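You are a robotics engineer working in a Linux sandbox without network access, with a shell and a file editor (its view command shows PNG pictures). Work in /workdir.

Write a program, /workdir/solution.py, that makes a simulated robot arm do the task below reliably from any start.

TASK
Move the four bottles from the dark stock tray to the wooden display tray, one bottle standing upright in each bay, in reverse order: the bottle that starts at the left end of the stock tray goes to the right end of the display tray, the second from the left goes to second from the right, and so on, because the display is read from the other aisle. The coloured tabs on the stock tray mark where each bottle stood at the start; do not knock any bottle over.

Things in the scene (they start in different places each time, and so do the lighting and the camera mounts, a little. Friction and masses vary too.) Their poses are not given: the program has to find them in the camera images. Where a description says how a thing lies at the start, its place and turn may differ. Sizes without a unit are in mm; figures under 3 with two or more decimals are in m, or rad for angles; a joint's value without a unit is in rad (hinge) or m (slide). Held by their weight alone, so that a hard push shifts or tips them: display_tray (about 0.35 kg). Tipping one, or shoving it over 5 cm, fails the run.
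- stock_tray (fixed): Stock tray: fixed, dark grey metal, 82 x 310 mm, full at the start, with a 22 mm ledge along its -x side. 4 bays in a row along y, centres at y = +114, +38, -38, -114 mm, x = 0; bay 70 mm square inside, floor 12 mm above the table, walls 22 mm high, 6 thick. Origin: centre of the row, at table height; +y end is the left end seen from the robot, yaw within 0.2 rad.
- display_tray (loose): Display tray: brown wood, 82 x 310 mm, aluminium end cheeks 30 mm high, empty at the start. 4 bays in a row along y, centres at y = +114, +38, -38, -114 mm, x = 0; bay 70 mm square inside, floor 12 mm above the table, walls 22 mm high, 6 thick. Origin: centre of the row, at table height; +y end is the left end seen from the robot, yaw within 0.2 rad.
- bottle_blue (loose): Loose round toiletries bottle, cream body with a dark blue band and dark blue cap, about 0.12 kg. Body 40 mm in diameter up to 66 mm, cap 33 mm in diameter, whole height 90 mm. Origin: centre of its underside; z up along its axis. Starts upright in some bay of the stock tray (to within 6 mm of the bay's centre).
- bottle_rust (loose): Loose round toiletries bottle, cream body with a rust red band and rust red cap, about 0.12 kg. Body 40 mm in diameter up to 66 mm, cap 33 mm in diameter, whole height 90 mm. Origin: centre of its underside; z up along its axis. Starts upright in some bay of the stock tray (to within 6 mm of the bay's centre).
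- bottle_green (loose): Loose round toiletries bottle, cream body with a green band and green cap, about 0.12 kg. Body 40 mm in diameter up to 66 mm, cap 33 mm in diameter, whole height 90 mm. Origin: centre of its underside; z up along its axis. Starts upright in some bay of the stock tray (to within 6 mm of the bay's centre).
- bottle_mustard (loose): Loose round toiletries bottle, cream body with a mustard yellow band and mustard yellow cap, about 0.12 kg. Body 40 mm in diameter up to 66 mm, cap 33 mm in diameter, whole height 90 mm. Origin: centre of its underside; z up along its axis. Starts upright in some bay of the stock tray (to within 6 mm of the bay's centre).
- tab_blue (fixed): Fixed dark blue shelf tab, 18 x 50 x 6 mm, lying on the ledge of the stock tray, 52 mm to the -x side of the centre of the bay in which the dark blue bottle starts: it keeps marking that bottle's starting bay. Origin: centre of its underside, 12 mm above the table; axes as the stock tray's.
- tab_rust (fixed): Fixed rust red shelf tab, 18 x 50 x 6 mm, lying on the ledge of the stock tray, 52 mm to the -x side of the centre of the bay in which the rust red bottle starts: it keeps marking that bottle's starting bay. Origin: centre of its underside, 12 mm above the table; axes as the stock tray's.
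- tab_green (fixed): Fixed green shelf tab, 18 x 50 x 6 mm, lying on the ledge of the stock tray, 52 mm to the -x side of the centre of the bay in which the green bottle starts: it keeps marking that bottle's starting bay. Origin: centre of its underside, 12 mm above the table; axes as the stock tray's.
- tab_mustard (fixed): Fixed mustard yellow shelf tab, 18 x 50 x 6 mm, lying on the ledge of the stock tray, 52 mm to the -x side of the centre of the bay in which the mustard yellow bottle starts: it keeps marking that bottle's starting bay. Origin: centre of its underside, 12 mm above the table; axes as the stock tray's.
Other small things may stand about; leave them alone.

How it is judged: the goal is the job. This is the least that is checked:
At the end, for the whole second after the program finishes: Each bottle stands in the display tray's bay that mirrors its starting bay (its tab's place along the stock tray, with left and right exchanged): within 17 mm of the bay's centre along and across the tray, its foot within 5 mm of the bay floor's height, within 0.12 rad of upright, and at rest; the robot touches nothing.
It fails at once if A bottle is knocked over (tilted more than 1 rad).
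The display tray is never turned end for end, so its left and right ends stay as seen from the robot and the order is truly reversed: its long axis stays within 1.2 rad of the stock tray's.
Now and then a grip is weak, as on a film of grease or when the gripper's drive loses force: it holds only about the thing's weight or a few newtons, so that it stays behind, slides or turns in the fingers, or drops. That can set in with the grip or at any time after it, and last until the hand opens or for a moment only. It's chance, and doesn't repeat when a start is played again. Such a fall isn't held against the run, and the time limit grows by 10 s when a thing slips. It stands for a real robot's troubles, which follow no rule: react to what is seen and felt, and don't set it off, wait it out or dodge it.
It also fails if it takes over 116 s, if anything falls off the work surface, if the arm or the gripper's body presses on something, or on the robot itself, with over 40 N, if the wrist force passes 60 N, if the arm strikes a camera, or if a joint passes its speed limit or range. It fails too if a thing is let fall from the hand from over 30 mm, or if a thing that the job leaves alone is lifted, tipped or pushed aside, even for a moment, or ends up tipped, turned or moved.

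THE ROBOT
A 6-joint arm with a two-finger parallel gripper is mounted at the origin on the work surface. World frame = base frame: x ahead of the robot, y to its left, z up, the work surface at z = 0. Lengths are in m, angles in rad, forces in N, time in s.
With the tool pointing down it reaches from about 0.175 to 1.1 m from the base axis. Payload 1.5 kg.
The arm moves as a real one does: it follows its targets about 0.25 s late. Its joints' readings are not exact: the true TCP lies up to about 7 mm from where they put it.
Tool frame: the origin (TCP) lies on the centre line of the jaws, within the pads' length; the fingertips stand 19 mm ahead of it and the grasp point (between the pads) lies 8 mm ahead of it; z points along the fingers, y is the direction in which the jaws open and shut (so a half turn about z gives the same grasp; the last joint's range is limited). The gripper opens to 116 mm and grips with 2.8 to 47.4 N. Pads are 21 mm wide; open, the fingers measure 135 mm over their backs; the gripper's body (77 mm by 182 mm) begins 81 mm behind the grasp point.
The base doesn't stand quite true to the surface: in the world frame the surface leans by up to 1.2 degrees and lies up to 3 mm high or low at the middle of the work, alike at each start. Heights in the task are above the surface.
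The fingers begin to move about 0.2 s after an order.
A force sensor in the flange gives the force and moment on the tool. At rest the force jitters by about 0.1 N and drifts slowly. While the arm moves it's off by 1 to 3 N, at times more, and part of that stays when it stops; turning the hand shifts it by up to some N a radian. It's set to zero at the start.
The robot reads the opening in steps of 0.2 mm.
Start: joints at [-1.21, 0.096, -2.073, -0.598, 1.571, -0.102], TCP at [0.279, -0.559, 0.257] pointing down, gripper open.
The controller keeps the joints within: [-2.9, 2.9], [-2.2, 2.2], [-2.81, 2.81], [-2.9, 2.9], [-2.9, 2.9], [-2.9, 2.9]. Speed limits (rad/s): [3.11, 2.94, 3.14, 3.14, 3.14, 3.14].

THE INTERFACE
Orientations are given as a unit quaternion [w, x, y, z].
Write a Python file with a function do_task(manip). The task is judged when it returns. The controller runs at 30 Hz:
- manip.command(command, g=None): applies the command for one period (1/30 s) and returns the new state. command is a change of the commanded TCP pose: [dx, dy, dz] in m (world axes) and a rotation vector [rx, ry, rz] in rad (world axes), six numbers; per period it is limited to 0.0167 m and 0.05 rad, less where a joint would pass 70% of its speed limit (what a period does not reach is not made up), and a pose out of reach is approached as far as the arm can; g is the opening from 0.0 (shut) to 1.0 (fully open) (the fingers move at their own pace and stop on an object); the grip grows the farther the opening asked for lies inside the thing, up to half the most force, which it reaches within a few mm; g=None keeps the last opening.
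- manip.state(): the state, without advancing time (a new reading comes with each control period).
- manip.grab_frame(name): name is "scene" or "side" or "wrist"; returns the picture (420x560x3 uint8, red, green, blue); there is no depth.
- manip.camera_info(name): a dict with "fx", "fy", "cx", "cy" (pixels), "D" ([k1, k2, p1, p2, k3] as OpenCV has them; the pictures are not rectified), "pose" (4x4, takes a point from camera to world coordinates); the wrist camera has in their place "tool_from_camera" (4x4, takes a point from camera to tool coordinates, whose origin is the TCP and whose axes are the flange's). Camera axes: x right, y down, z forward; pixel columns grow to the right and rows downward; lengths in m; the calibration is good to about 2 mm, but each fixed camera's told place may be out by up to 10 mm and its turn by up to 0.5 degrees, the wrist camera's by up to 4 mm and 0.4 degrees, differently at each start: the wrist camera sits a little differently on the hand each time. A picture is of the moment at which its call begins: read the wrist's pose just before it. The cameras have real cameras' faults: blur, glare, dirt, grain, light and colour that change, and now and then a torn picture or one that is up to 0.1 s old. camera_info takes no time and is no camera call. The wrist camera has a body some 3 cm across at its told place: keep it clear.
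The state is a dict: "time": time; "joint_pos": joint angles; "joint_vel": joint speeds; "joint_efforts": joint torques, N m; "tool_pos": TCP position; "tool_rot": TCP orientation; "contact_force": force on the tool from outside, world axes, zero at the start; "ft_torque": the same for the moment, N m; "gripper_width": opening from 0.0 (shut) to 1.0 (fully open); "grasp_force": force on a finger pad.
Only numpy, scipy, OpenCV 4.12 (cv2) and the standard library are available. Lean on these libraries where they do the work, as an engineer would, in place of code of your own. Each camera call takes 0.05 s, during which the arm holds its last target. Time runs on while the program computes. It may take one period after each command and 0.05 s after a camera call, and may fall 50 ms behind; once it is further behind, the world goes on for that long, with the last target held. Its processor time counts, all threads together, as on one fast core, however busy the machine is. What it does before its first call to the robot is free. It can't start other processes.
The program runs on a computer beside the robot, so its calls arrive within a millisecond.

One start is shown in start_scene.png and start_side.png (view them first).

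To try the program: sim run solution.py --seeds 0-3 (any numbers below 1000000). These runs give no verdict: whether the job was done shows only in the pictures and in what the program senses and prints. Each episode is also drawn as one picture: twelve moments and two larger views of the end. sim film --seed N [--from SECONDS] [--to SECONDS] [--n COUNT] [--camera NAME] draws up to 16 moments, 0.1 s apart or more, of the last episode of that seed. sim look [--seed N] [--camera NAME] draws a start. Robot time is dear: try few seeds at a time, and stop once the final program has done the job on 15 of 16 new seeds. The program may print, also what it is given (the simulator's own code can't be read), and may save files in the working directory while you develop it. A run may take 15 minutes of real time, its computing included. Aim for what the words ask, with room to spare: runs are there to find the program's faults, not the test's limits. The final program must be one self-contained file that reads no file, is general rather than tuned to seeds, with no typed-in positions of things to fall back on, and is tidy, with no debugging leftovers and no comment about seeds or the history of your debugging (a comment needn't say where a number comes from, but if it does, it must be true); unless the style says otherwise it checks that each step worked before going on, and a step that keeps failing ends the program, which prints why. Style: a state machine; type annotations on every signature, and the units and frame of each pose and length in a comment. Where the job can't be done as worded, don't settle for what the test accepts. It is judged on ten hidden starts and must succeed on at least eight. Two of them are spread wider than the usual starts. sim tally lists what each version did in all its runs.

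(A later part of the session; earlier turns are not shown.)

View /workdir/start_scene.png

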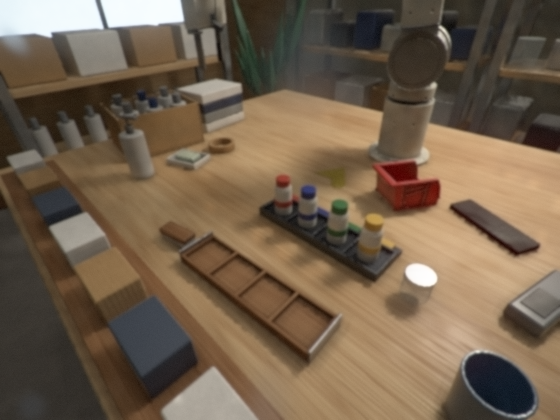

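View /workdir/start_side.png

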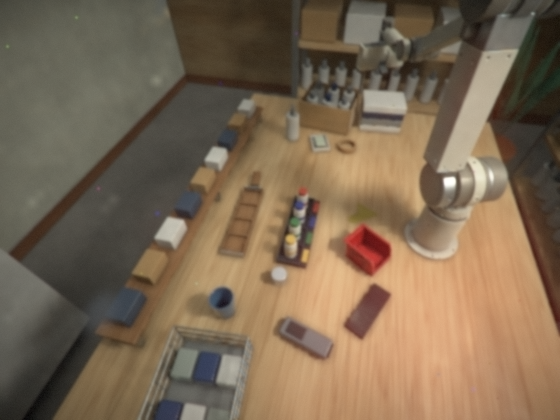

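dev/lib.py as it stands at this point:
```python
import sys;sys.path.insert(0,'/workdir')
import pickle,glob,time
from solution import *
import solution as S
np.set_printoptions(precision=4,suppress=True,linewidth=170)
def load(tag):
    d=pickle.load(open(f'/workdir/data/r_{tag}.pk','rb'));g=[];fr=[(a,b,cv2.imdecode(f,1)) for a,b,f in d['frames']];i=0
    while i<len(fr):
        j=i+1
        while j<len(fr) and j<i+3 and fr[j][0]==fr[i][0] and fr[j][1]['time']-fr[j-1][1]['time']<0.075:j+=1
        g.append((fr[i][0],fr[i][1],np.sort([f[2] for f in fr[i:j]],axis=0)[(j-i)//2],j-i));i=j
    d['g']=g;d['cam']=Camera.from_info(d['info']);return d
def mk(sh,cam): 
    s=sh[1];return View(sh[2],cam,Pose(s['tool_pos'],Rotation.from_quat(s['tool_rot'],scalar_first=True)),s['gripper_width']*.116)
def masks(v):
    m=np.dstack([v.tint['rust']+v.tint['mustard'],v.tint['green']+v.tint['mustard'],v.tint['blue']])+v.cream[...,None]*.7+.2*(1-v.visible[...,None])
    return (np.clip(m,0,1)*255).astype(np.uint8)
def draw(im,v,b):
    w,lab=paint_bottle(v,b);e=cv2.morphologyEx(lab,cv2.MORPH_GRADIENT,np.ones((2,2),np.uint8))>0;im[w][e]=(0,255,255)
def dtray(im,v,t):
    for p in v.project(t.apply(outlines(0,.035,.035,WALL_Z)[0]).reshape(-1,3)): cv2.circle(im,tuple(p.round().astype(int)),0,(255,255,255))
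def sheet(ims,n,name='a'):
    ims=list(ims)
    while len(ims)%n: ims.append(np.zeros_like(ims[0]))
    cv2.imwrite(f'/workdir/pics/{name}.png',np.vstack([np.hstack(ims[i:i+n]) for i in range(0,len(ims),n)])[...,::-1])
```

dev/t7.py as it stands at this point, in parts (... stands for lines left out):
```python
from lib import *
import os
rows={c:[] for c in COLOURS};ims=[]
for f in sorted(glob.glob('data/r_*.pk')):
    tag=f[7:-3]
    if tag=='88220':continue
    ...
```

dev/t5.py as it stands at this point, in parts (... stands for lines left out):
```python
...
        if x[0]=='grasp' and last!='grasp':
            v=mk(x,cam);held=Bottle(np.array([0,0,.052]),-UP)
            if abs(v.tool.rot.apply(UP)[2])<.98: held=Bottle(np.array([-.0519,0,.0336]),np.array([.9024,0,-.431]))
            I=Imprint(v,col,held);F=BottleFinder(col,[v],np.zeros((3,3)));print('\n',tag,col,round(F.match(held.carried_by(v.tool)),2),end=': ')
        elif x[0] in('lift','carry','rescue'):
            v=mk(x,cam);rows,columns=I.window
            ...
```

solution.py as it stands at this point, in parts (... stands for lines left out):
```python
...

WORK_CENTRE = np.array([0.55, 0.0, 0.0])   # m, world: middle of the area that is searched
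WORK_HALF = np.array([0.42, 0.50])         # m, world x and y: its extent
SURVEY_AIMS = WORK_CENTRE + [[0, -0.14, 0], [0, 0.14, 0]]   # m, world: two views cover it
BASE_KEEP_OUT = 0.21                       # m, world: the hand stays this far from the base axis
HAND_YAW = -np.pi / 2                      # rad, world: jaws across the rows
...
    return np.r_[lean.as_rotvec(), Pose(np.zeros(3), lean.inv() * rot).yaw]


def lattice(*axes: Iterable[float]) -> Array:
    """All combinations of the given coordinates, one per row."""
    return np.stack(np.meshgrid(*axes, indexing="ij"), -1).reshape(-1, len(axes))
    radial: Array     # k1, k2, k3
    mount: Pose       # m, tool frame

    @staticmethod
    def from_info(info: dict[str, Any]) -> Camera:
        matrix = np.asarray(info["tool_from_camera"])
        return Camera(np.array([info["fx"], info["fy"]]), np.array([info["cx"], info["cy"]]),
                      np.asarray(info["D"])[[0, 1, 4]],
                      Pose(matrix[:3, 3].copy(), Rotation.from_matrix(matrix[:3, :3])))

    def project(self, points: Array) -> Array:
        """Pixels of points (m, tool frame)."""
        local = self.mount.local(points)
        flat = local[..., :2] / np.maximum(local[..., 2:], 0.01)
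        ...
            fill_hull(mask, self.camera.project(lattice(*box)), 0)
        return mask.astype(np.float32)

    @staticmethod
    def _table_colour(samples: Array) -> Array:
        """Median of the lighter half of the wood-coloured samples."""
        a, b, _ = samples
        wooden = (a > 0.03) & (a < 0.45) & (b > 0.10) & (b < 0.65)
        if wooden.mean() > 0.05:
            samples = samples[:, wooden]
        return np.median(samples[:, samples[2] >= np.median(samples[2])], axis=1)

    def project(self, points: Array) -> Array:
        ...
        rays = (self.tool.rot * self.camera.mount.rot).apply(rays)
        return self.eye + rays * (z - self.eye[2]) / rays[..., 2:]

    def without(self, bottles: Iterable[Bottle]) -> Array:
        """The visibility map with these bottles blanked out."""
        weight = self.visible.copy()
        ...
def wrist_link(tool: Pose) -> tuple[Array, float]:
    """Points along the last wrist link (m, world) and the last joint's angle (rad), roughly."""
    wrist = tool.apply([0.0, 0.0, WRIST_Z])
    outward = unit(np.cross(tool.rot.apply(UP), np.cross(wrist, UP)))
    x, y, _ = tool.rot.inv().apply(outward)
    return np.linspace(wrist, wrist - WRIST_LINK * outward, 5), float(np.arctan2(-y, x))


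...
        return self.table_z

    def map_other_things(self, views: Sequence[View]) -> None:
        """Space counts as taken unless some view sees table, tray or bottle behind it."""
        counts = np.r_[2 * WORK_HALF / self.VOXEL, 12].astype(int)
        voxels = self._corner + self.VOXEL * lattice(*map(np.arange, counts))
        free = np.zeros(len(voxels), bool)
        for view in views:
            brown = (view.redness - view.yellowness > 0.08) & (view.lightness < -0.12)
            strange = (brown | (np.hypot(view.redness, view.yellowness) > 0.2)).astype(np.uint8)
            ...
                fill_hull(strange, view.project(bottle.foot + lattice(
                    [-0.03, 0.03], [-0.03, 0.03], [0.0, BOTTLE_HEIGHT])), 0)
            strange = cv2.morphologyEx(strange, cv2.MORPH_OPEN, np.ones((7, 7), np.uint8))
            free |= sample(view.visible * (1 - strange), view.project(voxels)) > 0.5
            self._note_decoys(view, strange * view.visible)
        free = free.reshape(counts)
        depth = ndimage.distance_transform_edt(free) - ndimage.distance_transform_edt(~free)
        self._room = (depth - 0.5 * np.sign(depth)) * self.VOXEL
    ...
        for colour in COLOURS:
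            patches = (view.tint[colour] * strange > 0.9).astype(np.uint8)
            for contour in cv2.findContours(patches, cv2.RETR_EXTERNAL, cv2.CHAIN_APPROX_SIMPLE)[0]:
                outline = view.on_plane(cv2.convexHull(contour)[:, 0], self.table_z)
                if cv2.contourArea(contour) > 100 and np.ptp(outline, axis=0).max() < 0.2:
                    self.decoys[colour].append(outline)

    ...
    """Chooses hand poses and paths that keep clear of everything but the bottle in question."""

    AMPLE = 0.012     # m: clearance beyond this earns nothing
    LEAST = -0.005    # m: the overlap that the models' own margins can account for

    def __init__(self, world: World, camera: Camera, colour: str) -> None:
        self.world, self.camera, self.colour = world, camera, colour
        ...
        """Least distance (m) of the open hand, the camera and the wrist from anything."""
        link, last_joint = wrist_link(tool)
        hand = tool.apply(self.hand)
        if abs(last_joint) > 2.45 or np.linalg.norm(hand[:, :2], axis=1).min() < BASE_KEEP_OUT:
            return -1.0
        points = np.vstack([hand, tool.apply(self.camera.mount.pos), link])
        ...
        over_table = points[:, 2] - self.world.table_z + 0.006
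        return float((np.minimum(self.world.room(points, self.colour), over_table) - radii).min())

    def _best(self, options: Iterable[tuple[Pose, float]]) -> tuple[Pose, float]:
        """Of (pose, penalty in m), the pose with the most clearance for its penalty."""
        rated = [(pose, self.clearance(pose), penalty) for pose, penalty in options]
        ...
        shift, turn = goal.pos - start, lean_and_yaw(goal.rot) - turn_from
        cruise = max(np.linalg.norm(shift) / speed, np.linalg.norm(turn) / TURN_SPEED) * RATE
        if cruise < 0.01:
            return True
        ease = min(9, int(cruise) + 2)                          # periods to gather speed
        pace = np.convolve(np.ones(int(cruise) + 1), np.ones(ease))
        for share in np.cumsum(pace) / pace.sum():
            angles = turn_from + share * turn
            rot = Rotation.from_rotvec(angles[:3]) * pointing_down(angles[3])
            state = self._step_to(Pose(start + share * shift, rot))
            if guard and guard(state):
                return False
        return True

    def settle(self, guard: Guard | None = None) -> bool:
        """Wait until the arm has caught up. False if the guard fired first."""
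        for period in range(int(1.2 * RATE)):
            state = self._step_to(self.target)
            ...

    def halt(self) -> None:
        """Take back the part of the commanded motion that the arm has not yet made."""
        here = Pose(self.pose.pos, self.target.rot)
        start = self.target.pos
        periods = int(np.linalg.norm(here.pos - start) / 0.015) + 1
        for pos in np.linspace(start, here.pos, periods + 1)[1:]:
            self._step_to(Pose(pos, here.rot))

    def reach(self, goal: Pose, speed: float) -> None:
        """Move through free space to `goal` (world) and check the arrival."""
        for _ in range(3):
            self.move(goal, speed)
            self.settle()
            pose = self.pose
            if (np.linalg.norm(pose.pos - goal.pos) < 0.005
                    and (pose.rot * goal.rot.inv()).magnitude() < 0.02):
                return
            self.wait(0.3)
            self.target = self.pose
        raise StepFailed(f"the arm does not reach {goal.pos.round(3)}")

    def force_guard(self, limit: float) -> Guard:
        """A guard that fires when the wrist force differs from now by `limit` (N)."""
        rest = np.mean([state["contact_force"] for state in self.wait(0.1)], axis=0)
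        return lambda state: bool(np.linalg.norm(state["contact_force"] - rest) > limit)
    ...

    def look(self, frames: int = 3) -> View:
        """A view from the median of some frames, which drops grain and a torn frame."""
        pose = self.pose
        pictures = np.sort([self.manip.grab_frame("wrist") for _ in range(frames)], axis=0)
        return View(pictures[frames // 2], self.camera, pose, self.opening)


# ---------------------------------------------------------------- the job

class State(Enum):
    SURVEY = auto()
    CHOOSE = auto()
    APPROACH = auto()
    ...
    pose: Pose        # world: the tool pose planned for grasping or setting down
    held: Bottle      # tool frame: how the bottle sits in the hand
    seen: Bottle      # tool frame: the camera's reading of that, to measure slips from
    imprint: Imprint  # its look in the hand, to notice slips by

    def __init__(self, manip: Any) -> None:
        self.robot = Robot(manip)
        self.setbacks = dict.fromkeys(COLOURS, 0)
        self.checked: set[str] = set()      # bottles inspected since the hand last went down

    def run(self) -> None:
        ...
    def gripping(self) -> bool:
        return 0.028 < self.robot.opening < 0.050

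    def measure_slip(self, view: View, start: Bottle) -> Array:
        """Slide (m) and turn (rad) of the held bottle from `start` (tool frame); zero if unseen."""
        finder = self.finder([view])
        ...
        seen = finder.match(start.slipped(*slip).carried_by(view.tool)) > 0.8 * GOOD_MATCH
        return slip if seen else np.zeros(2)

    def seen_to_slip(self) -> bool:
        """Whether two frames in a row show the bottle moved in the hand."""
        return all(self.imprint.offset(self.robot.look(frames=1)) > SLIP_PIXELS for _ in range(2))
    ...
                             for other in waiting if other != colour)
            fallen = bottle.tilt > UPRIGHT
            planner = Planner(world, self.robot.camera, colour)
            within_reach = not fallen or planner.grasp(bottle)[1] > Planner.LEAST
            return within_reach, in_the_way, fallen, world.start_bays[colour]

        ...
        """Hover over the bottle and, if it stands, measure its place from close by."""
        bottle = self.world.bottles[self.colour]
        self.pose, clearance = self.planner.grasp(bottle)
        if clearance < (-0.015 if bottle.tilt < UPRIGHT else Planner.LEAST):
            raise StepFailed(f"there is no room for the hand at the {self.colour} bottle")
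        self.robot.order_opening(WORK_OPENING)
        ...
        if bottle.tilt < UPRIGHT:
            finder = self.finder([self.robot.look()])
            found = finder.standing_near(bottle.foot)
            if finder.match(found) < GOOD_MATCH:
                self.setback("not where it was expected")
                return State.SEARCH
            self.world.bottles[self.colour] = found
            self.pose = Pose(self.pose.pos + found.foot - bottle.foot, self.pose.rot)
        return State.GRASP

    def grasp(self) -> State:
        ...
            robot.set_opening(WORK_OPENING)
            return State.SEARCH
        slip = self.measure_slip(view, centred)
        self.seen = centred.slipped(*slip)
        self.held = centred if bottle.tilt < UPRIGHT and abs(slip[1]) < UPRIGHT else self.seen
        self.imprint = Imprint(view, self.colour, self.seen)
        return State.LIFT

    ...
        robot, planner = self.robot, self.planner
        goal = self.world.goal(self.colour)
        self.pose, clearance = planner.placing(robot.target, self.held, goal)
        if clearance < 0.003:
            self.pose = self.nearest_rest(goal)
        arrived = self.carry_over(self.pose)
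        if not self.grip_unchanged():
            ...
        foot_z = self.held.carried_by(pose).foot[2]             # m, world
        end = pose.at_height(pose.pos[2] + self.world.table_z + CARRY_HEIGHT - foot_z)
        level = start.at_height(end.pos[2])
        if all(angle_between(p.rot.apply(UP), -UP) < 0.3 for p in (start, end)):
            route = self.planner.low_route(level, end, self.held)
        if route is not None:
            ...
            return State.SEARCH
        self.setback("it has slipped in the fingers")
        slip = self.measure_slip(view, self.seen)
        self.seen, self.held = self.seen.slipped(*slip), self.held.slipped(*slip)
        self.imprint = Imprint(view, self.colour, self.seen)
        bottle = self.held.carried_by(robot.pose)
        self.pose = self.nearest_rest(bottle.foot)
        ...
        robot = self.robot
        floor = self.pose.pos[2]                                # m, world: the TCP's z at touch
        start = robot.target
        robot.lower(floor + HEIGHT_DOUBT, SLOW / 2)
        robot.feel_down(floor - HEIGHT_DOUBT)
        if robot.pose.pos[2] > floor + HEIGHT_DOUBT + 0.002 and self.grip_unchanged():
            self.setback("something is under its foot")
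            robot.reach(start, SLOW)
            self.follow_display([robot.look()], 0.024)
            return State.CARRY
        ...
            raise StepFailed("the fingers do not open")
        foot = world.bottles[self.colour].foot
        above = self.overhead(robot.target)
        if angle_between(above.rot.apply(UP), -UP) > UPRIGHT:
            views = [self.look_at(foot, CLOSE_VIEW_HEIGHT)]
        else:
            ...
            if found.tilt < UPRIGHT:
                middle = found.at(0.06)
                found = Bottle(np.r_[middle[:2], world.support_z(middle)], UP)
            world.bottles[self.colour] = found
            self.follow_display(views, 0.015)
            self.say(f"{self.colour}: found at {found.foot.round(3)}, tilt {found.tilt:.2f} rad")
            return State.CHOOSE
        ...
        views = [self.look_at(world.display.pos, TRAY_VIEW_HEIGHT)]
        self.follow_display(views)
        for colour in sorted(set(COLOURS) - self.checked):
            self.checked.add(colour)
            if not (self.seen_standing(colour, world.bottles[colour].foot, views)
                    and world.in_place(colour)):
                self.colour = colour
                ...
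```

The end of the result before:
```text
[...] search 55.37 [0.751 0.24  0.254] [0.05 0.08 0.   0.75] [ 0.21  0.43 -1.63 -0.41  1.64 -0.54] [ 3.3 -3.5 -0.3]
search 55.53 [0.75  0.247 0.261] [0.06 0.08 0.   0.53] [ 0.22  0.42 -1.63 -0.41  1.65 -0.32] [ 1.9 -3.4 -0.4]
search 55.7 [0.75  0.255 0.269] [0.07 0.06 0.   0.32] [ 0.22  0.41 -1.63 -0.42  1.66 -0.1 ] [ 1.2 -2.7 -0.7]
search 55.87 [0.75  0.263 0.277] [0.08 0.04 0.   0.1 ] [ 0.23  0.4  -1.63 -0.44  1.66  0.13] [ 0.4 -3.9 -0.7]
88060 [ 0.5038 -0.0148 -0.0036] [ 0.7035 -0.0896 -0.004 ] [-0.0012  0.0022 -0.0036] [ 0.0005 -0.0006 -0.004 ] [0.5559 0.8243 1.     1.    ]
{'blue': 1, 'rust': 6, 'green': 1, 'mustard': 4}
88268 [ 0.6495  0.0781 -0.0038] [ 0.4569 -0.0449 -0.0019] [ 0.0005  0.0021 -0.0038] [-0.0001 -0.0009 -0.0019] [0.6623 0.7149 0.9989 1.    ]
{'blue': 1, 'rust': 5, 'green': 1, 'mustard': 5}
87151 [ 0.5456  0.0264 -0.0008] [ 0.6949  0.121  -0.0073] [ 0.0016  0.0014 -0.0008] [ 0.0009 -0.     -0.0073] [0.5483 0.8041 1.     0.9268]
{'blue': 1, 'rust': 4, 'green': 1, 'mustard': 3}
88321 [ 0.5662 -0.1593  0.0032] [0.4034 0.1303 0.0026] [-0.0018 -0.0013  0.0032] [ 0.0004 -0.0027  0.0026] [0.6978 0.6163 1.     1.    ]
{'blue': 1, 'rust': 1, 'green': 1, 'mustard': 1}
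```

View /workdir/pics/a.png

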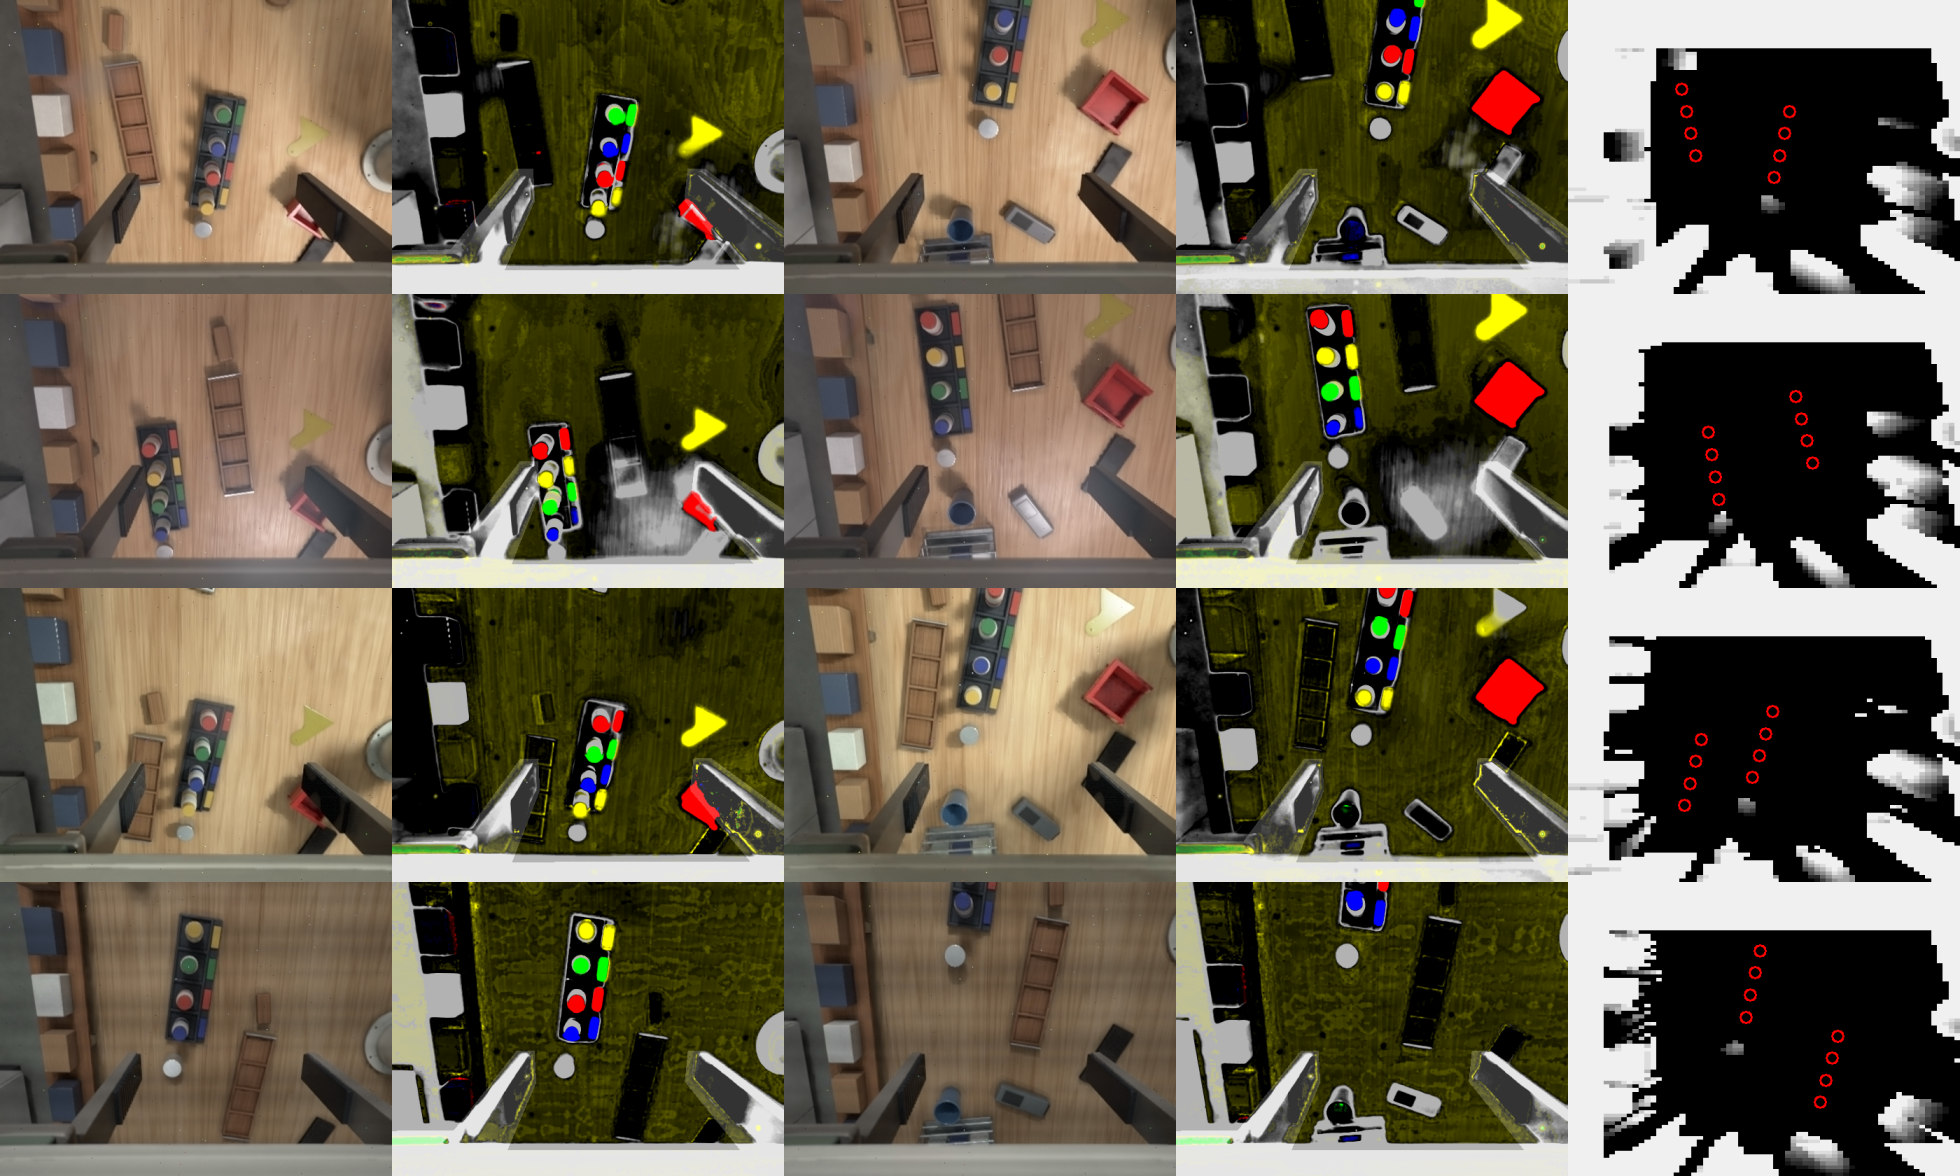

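```bash
cd /workdir; python3 - <<'E'
exec(open('dev/ed.py').read())
rep("np.cross(wrist, UP)))","np.cross(UP, wrist)))")
rep("float(np.arctan2(-y, x))","float(np.arctan2(-y, x))")
rep("abs(last_joint) > 2.45","abs(last_joint) > 2.3")
rep('''        """Space counts as taken unless some view sees table, tray or bottle behind it."""''','''        """Space in view counts as taken unless some view sees table, tray or bottle behind it."""''')
rep('''        free = np.zeros(len(voxels), bool)
''','''        free, in_view = np.zeros((2, len(voxels)), bool)
''')
rep('''            free |= sample(view.visible * (1 - strange), view.project(voxels)) > 0.5
''','''            pixels = view.project(voxels)
            in_view |= sample(view.visible, pixels) > 0.5
            free |= sample(view.visible * (1 - strange), pixels) > 0.5
''')
rep("free = free.reshape(counts)","free = (free | ~in_view).reshape(counts)")
rep('''                outline = view.on_plane(cv2.convexHull(contour)[:, 0], self.table_z)
                if cv2.contourArea(contour) > 100 and np.ptp(outline, axis=0).max() < 0.2:''','''                outline = np.vstack([view.on_plane(cv2.convexHull(contour)[:, 0], z)
                                     for z in (self.table_z, self.table_z + 0.05)])
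                if cv2.contourArea(contour) > 100 and np.ptp(outline, axis=0).max() < 0.22:''')
rep("[[0, -0.14, 0], [0, 0.14, 0]]","[[0, -0.16, 0], [0, 0.16, 0]]")
# tracking
rep('''        """Wait until the arm has caught up. False if the guard fired first."""''','''        """Wait until the arm has caught up. False if the guard fired or it stopped elsewhere."""''')
rep('''                break
        return True

    def halt''','''                break
        pose = self.pose
        if (np.linalg.norm(pose.pos - self.target.pos) < 0.006
                and (pose.rot * self.target.rot.inv()).magnitude() < 0.025):
            return True
        self.wait(0.3)
        self.target = self.pose
        return False

    def halt''')
a=s.index("        here = Pose(self.pose.pos, self.target.rot)");b=s.index("    def reach(")
s=s[:a]+'''        lag = self.target.pos - self.pose.pos                   # m, world
        length = np.linalg.norm(lag)
        periods = int(length / 0.015) + 1
        for _ in range(min(periods, 4)):                        # more than that is not mere lag
            self._step_to(Pose(self.target.pos - lag / periods, self.target.rot))

'''+s[b:]
rep('''            self.settle()
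            pose = self.pose
            if (np.linalg.norm(pose.pos - goal.pos) < 0.005
                    and (pose.rot * goal.rot.inv()).magnitude() < 0.02):
                return
            self.wait(0.3)
            self.target = self.pose
''','''            if self.settle():
                return
''')
rep('''        lag = self.target.pos - self.pose.pos                   # m, world
        length = np.linalg.norm(lag)
        periods = int(length / 0.015) + 1
''','''        lag = self.target.pos - self.pose.pos                   # m, world
        periods = int(np.linalg.norm(lag) / 0.015) + 1
''')
# in-hand reading
a=s.index("    def measure_slip(");b=s.index("    def seen_to_slip")
s=s[:a]+'''    def measure_slip(self, view: View, start: Bottle) -> Array | None:
        """Slide (m) and turn (rad) of the held bottle from `start` (tool frame), if it is seen."""
        view.undo_glare(self.colour, view.tool.apply(lattice(
            [0.0], [-0.008, 0.0, 0.008], np.linspace(-0.045, 0.08, 60))))
        finder = self.finder([view])

        def evidence(slip: Array) -> float:
            return finder.evidence(start.slipped(*slip).carried_by(view.tool))

        slip = max(lattice(np.arange(-0.021, 0.06, 0.007), np.linspace(-0.9, 0.9, 13)), key=evidence)
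        slip = slip + maximise(lambda d: evidence(slip + d), np.array([0.003, 0.07]))
        seen = finder.match(start.slipped(*slip).carried_by(view.tool)) > GOOD_MATCH
        return slip if seen else None

'''+s[b:]
rep('''    def without(self''','''    def undo_glare(self, colour: str, points: Array) -> None:
        """Stretch a washed-out colour that is known to show at some of the points (m, world)."""
        strongest = np.percentile(sample(self.tint[colour], self.project(points)), 85)
        self.tint[colour] = ramp(self.tint[colour], 0.0, max(strongest, 0.3))

    def without(self''')
rep('''        self.seen = centred.slipped(*slip)
        self.held = centred if bottle.tilt < UPRIGHT and abs(slip[1]) < UPRIGHT else self.seen
''','''        self.seen = centred if slip is None else centred.slipped(*slip)
        self.held = centred if bottle.tilt < UPRIGHT else self.seen
        self.doubt = HEIGHT_DOUBT
''')
rep('''        self.seen, self.held = self.seen.slipped(*slip), self.held.slipped(*slip)
''','''        if slip is None:        # go by whether the jaws hold body or cap, and feel for the rest
            tips_at = 0.075 if robot.opening < 0.036 else 0.050                  # m, bottle frame
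            slip = np.array([tips_at - (TIP_Z * UP - self.held.foot) @ self.held.axis, 0.0])
            self.doubt = 2.5 * HEIGHT_DOUBT
        self.seen, self.held = self.seen.slipped(*slip), self.held.slipped(*slip)
''')
rep('''        robot.lower(floor + HEIGHT_DOUBT, SLOW / 2)
        robot.feel_down(floor - HEIGHT_DOUBT)
        if robot.pose.pos[2] > floor + HEIGHT_DOUBT + 0.002 and self.grip_unchanged():
            self.setback("something is under its foot")
''','''        robot.lower(floor + self.doubt, SLOW / 3)
        robot.feel_down(floor - self.doubt)
        early = robot.pose.pos[2] - floor                       # m
        if early > self.doubt + 0.002 and self.grip_unchanged():
            self.setback("it touches too early")
            self.doubt = early + 0.005      # the same touch again means that it hangs lower
            self.held = self.held.slipped(early / 2, 0.0)
''')
rep('''    imprint: Imprint  #''','''    doubt: float      # m: how far off the height at which it will touch down may be
    imprint: Imprint  #''')
rep('''            if finder.match(found) < GOOD_MATCH:
                self.setback("not where it was expected")
                return State.SEARCH
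            self.world.bottles[self.colour] = found
            self.pose = Pose(self.pose.pos + found.foot - bottle.foot, self.pose.rot)
''','''            if finder.match(found) > GOOD_MATCH:
                self.world.bottles[self.colour] = found
                self.pose = Pose(self.pose.pos + found.foot - bottle.foot, self.pose.rot)
            elif self.colour not in self.checked:
                self.setback("not seen where it was expected")
                return State.SEARCH
''')
rep("# bottles inspected since the hand last went down","# bottles looked for since the hand last went down")
rep('''            world.bottles[self.colour] = found
            self.follow_display(views, 0.015)''','''            world.bottles[self.colour] = found
            self.checked.add(self.colour)
            self.follow_display(views, 0.015)''')
rep('''            self.checked.add(colour)
            if not''','''            if not''')
rep('''        if clearance < 0.003:
            self.pose = self.nearest_rest(goal)''','''        if not planner.enough(self.pose, clearance):
            self.pose = self.nearest_rest(goal)''')
rep('''        if clearance < (-0.015 if bottle.tilt < UPRIGHT else Planner.LEAST):''','''        if not Planner.enough(self.pose, clearance):''')
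rep("planner.grasp(bottle)[1] > Planner.LEAST","planner.enough(*planner.grasp(bottle))")
rep('''    LEAST = -0.005    # m: the overlap that the models' own margins can account for
''','')
rep('''    def _best(self''','''    @staticmethod
    def enough(tool: Pose, clearance: float) -> bool:
        """Whether the clearance (m) will do; the models and the map err on the large side.

        An upright hand meets only the map's upper layers, where it errs the most.
        """
        return clearance > (-0.012 if lean_of(tool) < 0.1 else -0.003)

    def _best(self''')
rep('''def lattice(''','''def lean_of(tool: Pose) -> float:
    """Angle (rad) of the fingers from straight down."""
    return angle_between(tool.rot.apply(UP), -UP)


def lattice(''')
rep("angle_between(p.rot.apply(UP), -UP) < 0.3 for p in (start, end)","lean_of(p) < 0.3 for p in (start, end)")
rep("angle_between(above.rot.apply(UP), -UP) > UPRIGHT","lean_of(above) > UPRIGHT")
save()
E
sed -i 's/np.zeros((3,3))/[]/' dev/t5.py dev/t7.py
cat > dev/t9.py <<'E'
from lib import *
class J(Job):
    def __init__(s):pass
    def finder(s,views,colour=None): return BottleFinder(s.colour,views,[])
j=J()
for f in sorted(glob.glob('data/r_*.pk')):
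    tag=f[7:-3]
    if tag=='88220':continue
    d=load(tag);cam=calibrate_mount([mk(x,d['cam']) for x in d['g'][:4]]);ev=sorted(d['ev'],key=lambda e:e[1]);out=[]
    for x in d['g']:
        t=x[1]['time'];j.colour=[e[2] for e in ev if e[1]<=t][-1]
        if x[0]=='grasp' or (x[0]=='rescue' and (x[3]==3 or tag=='88268')):
            r=j.measure_slip(mk(x,cam),Bottle(np.array([0,0,.052]),-UP));out.append(x[0][0]+j.colour[0]+(':None' if r is None else f':{r[0]*1000:.0f}/{r[1]:.2f}'))
    print(tag,*out)
E
python3 dev/t9.py; sed -i 's/c2<.003/not P.enough(pp,c2)/; s/-.004/-.003/g' dev/t6.py; python3 dev/t6.py 89553 89604 89316 88321 | grep table
```

```text
87085 gg:1/0.00 rg:29/0.02 gg:-1/-0.00 gb:2/-0.01 gm:-1/-0.04 gr:-1/-0.03
87151 gr:1/-0.01 gg:2/-0.02 rg:50/0.01 gg:10/-0.02 gb:2/-0.02 gm:2/-0.03 rm:16/-0.02 gm:1/-0.03
88003 gg:1/-0.01 rg:29/0.00 gg:2/-0.00 gm:-0/-0.03 rm:30/-0.02 gm:-1/-0.03 gr:-1/-0.02 gb:1/-0.02
88060 gg:-1/-0.00 gb:-2/-0.02 gr:-2/-0.03 rr:None
88268 gr:None gm:1/0.14 rm:None rm:None rm:None rm:None rm:None rm:47/-0.15 rm:46/-0.17 rm:44/-0.15 rm:43/-0.13 rm:39/-0.12 rm:41/-0.14 rm:41/-0.13
88321 gm:-4/-0.02 gg:-2/-0.02 gr:-3/-0.02 rr:10/0.11 gb:-2/-0.02
88572 gm:-2/-0.02
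89316 gb:0/-0.00 gb:1/-0.01 gr:-1/-0.02 gr:-1/-0.02 gg:0/-0.00 gg:0/-0.00 gm:-0/-0.01 gm:-0/-0.01
89553 gr:-3/-0.03 gr:-3/-0.03 rr:-2/-0.02 gr:0/-1.11 gr:1/-1.11 rr:-1/-1.06 rr:-1/-1.04
89604 gg:2/0.01 gg:2/0.01 gr:-2/-0.05 gr:-2/-0.05 gm:-2/-0.04 gm:-2/-0.04 gb:-1/-0.03 gb:-1/-0.03
91328 gm:0/-0.02 gg:1/-0.01 gr:-1/-0.02 gb:1/-0.02
89553 table share 0.03333333333333333 grasp ok [0.65 0.55] [0.5  0.25] all ok [0.55 0.45] either 0.5666666666666667 direct [0.4167 0.1833] time 0.54421067237854
89604 table share 0.18333333333333332 grasp ok [0.7333 0.6667] [0.6167 0.5667] all ok [0.7333 0.65  ] either 0.75 direct [0.7333 0.4833] time 0.32994651794433594
89316 table share 0.016666666666666666 grasp ok [0.8833 0.7667] [0.7    0.4833] all ok [0.8333 0.7   ] either 0.8833333333333333 direct [0.7333 0.4333] time 0.5445404052734375
88321 table share 0.43333333333333335 grasp ok [0.8667 0.8167] [0.75   0.6667] all ok [0.8667 0.8   ] either 0.8666666666666667 direct [0.95   0.6833] time 0.34584760665893555
```

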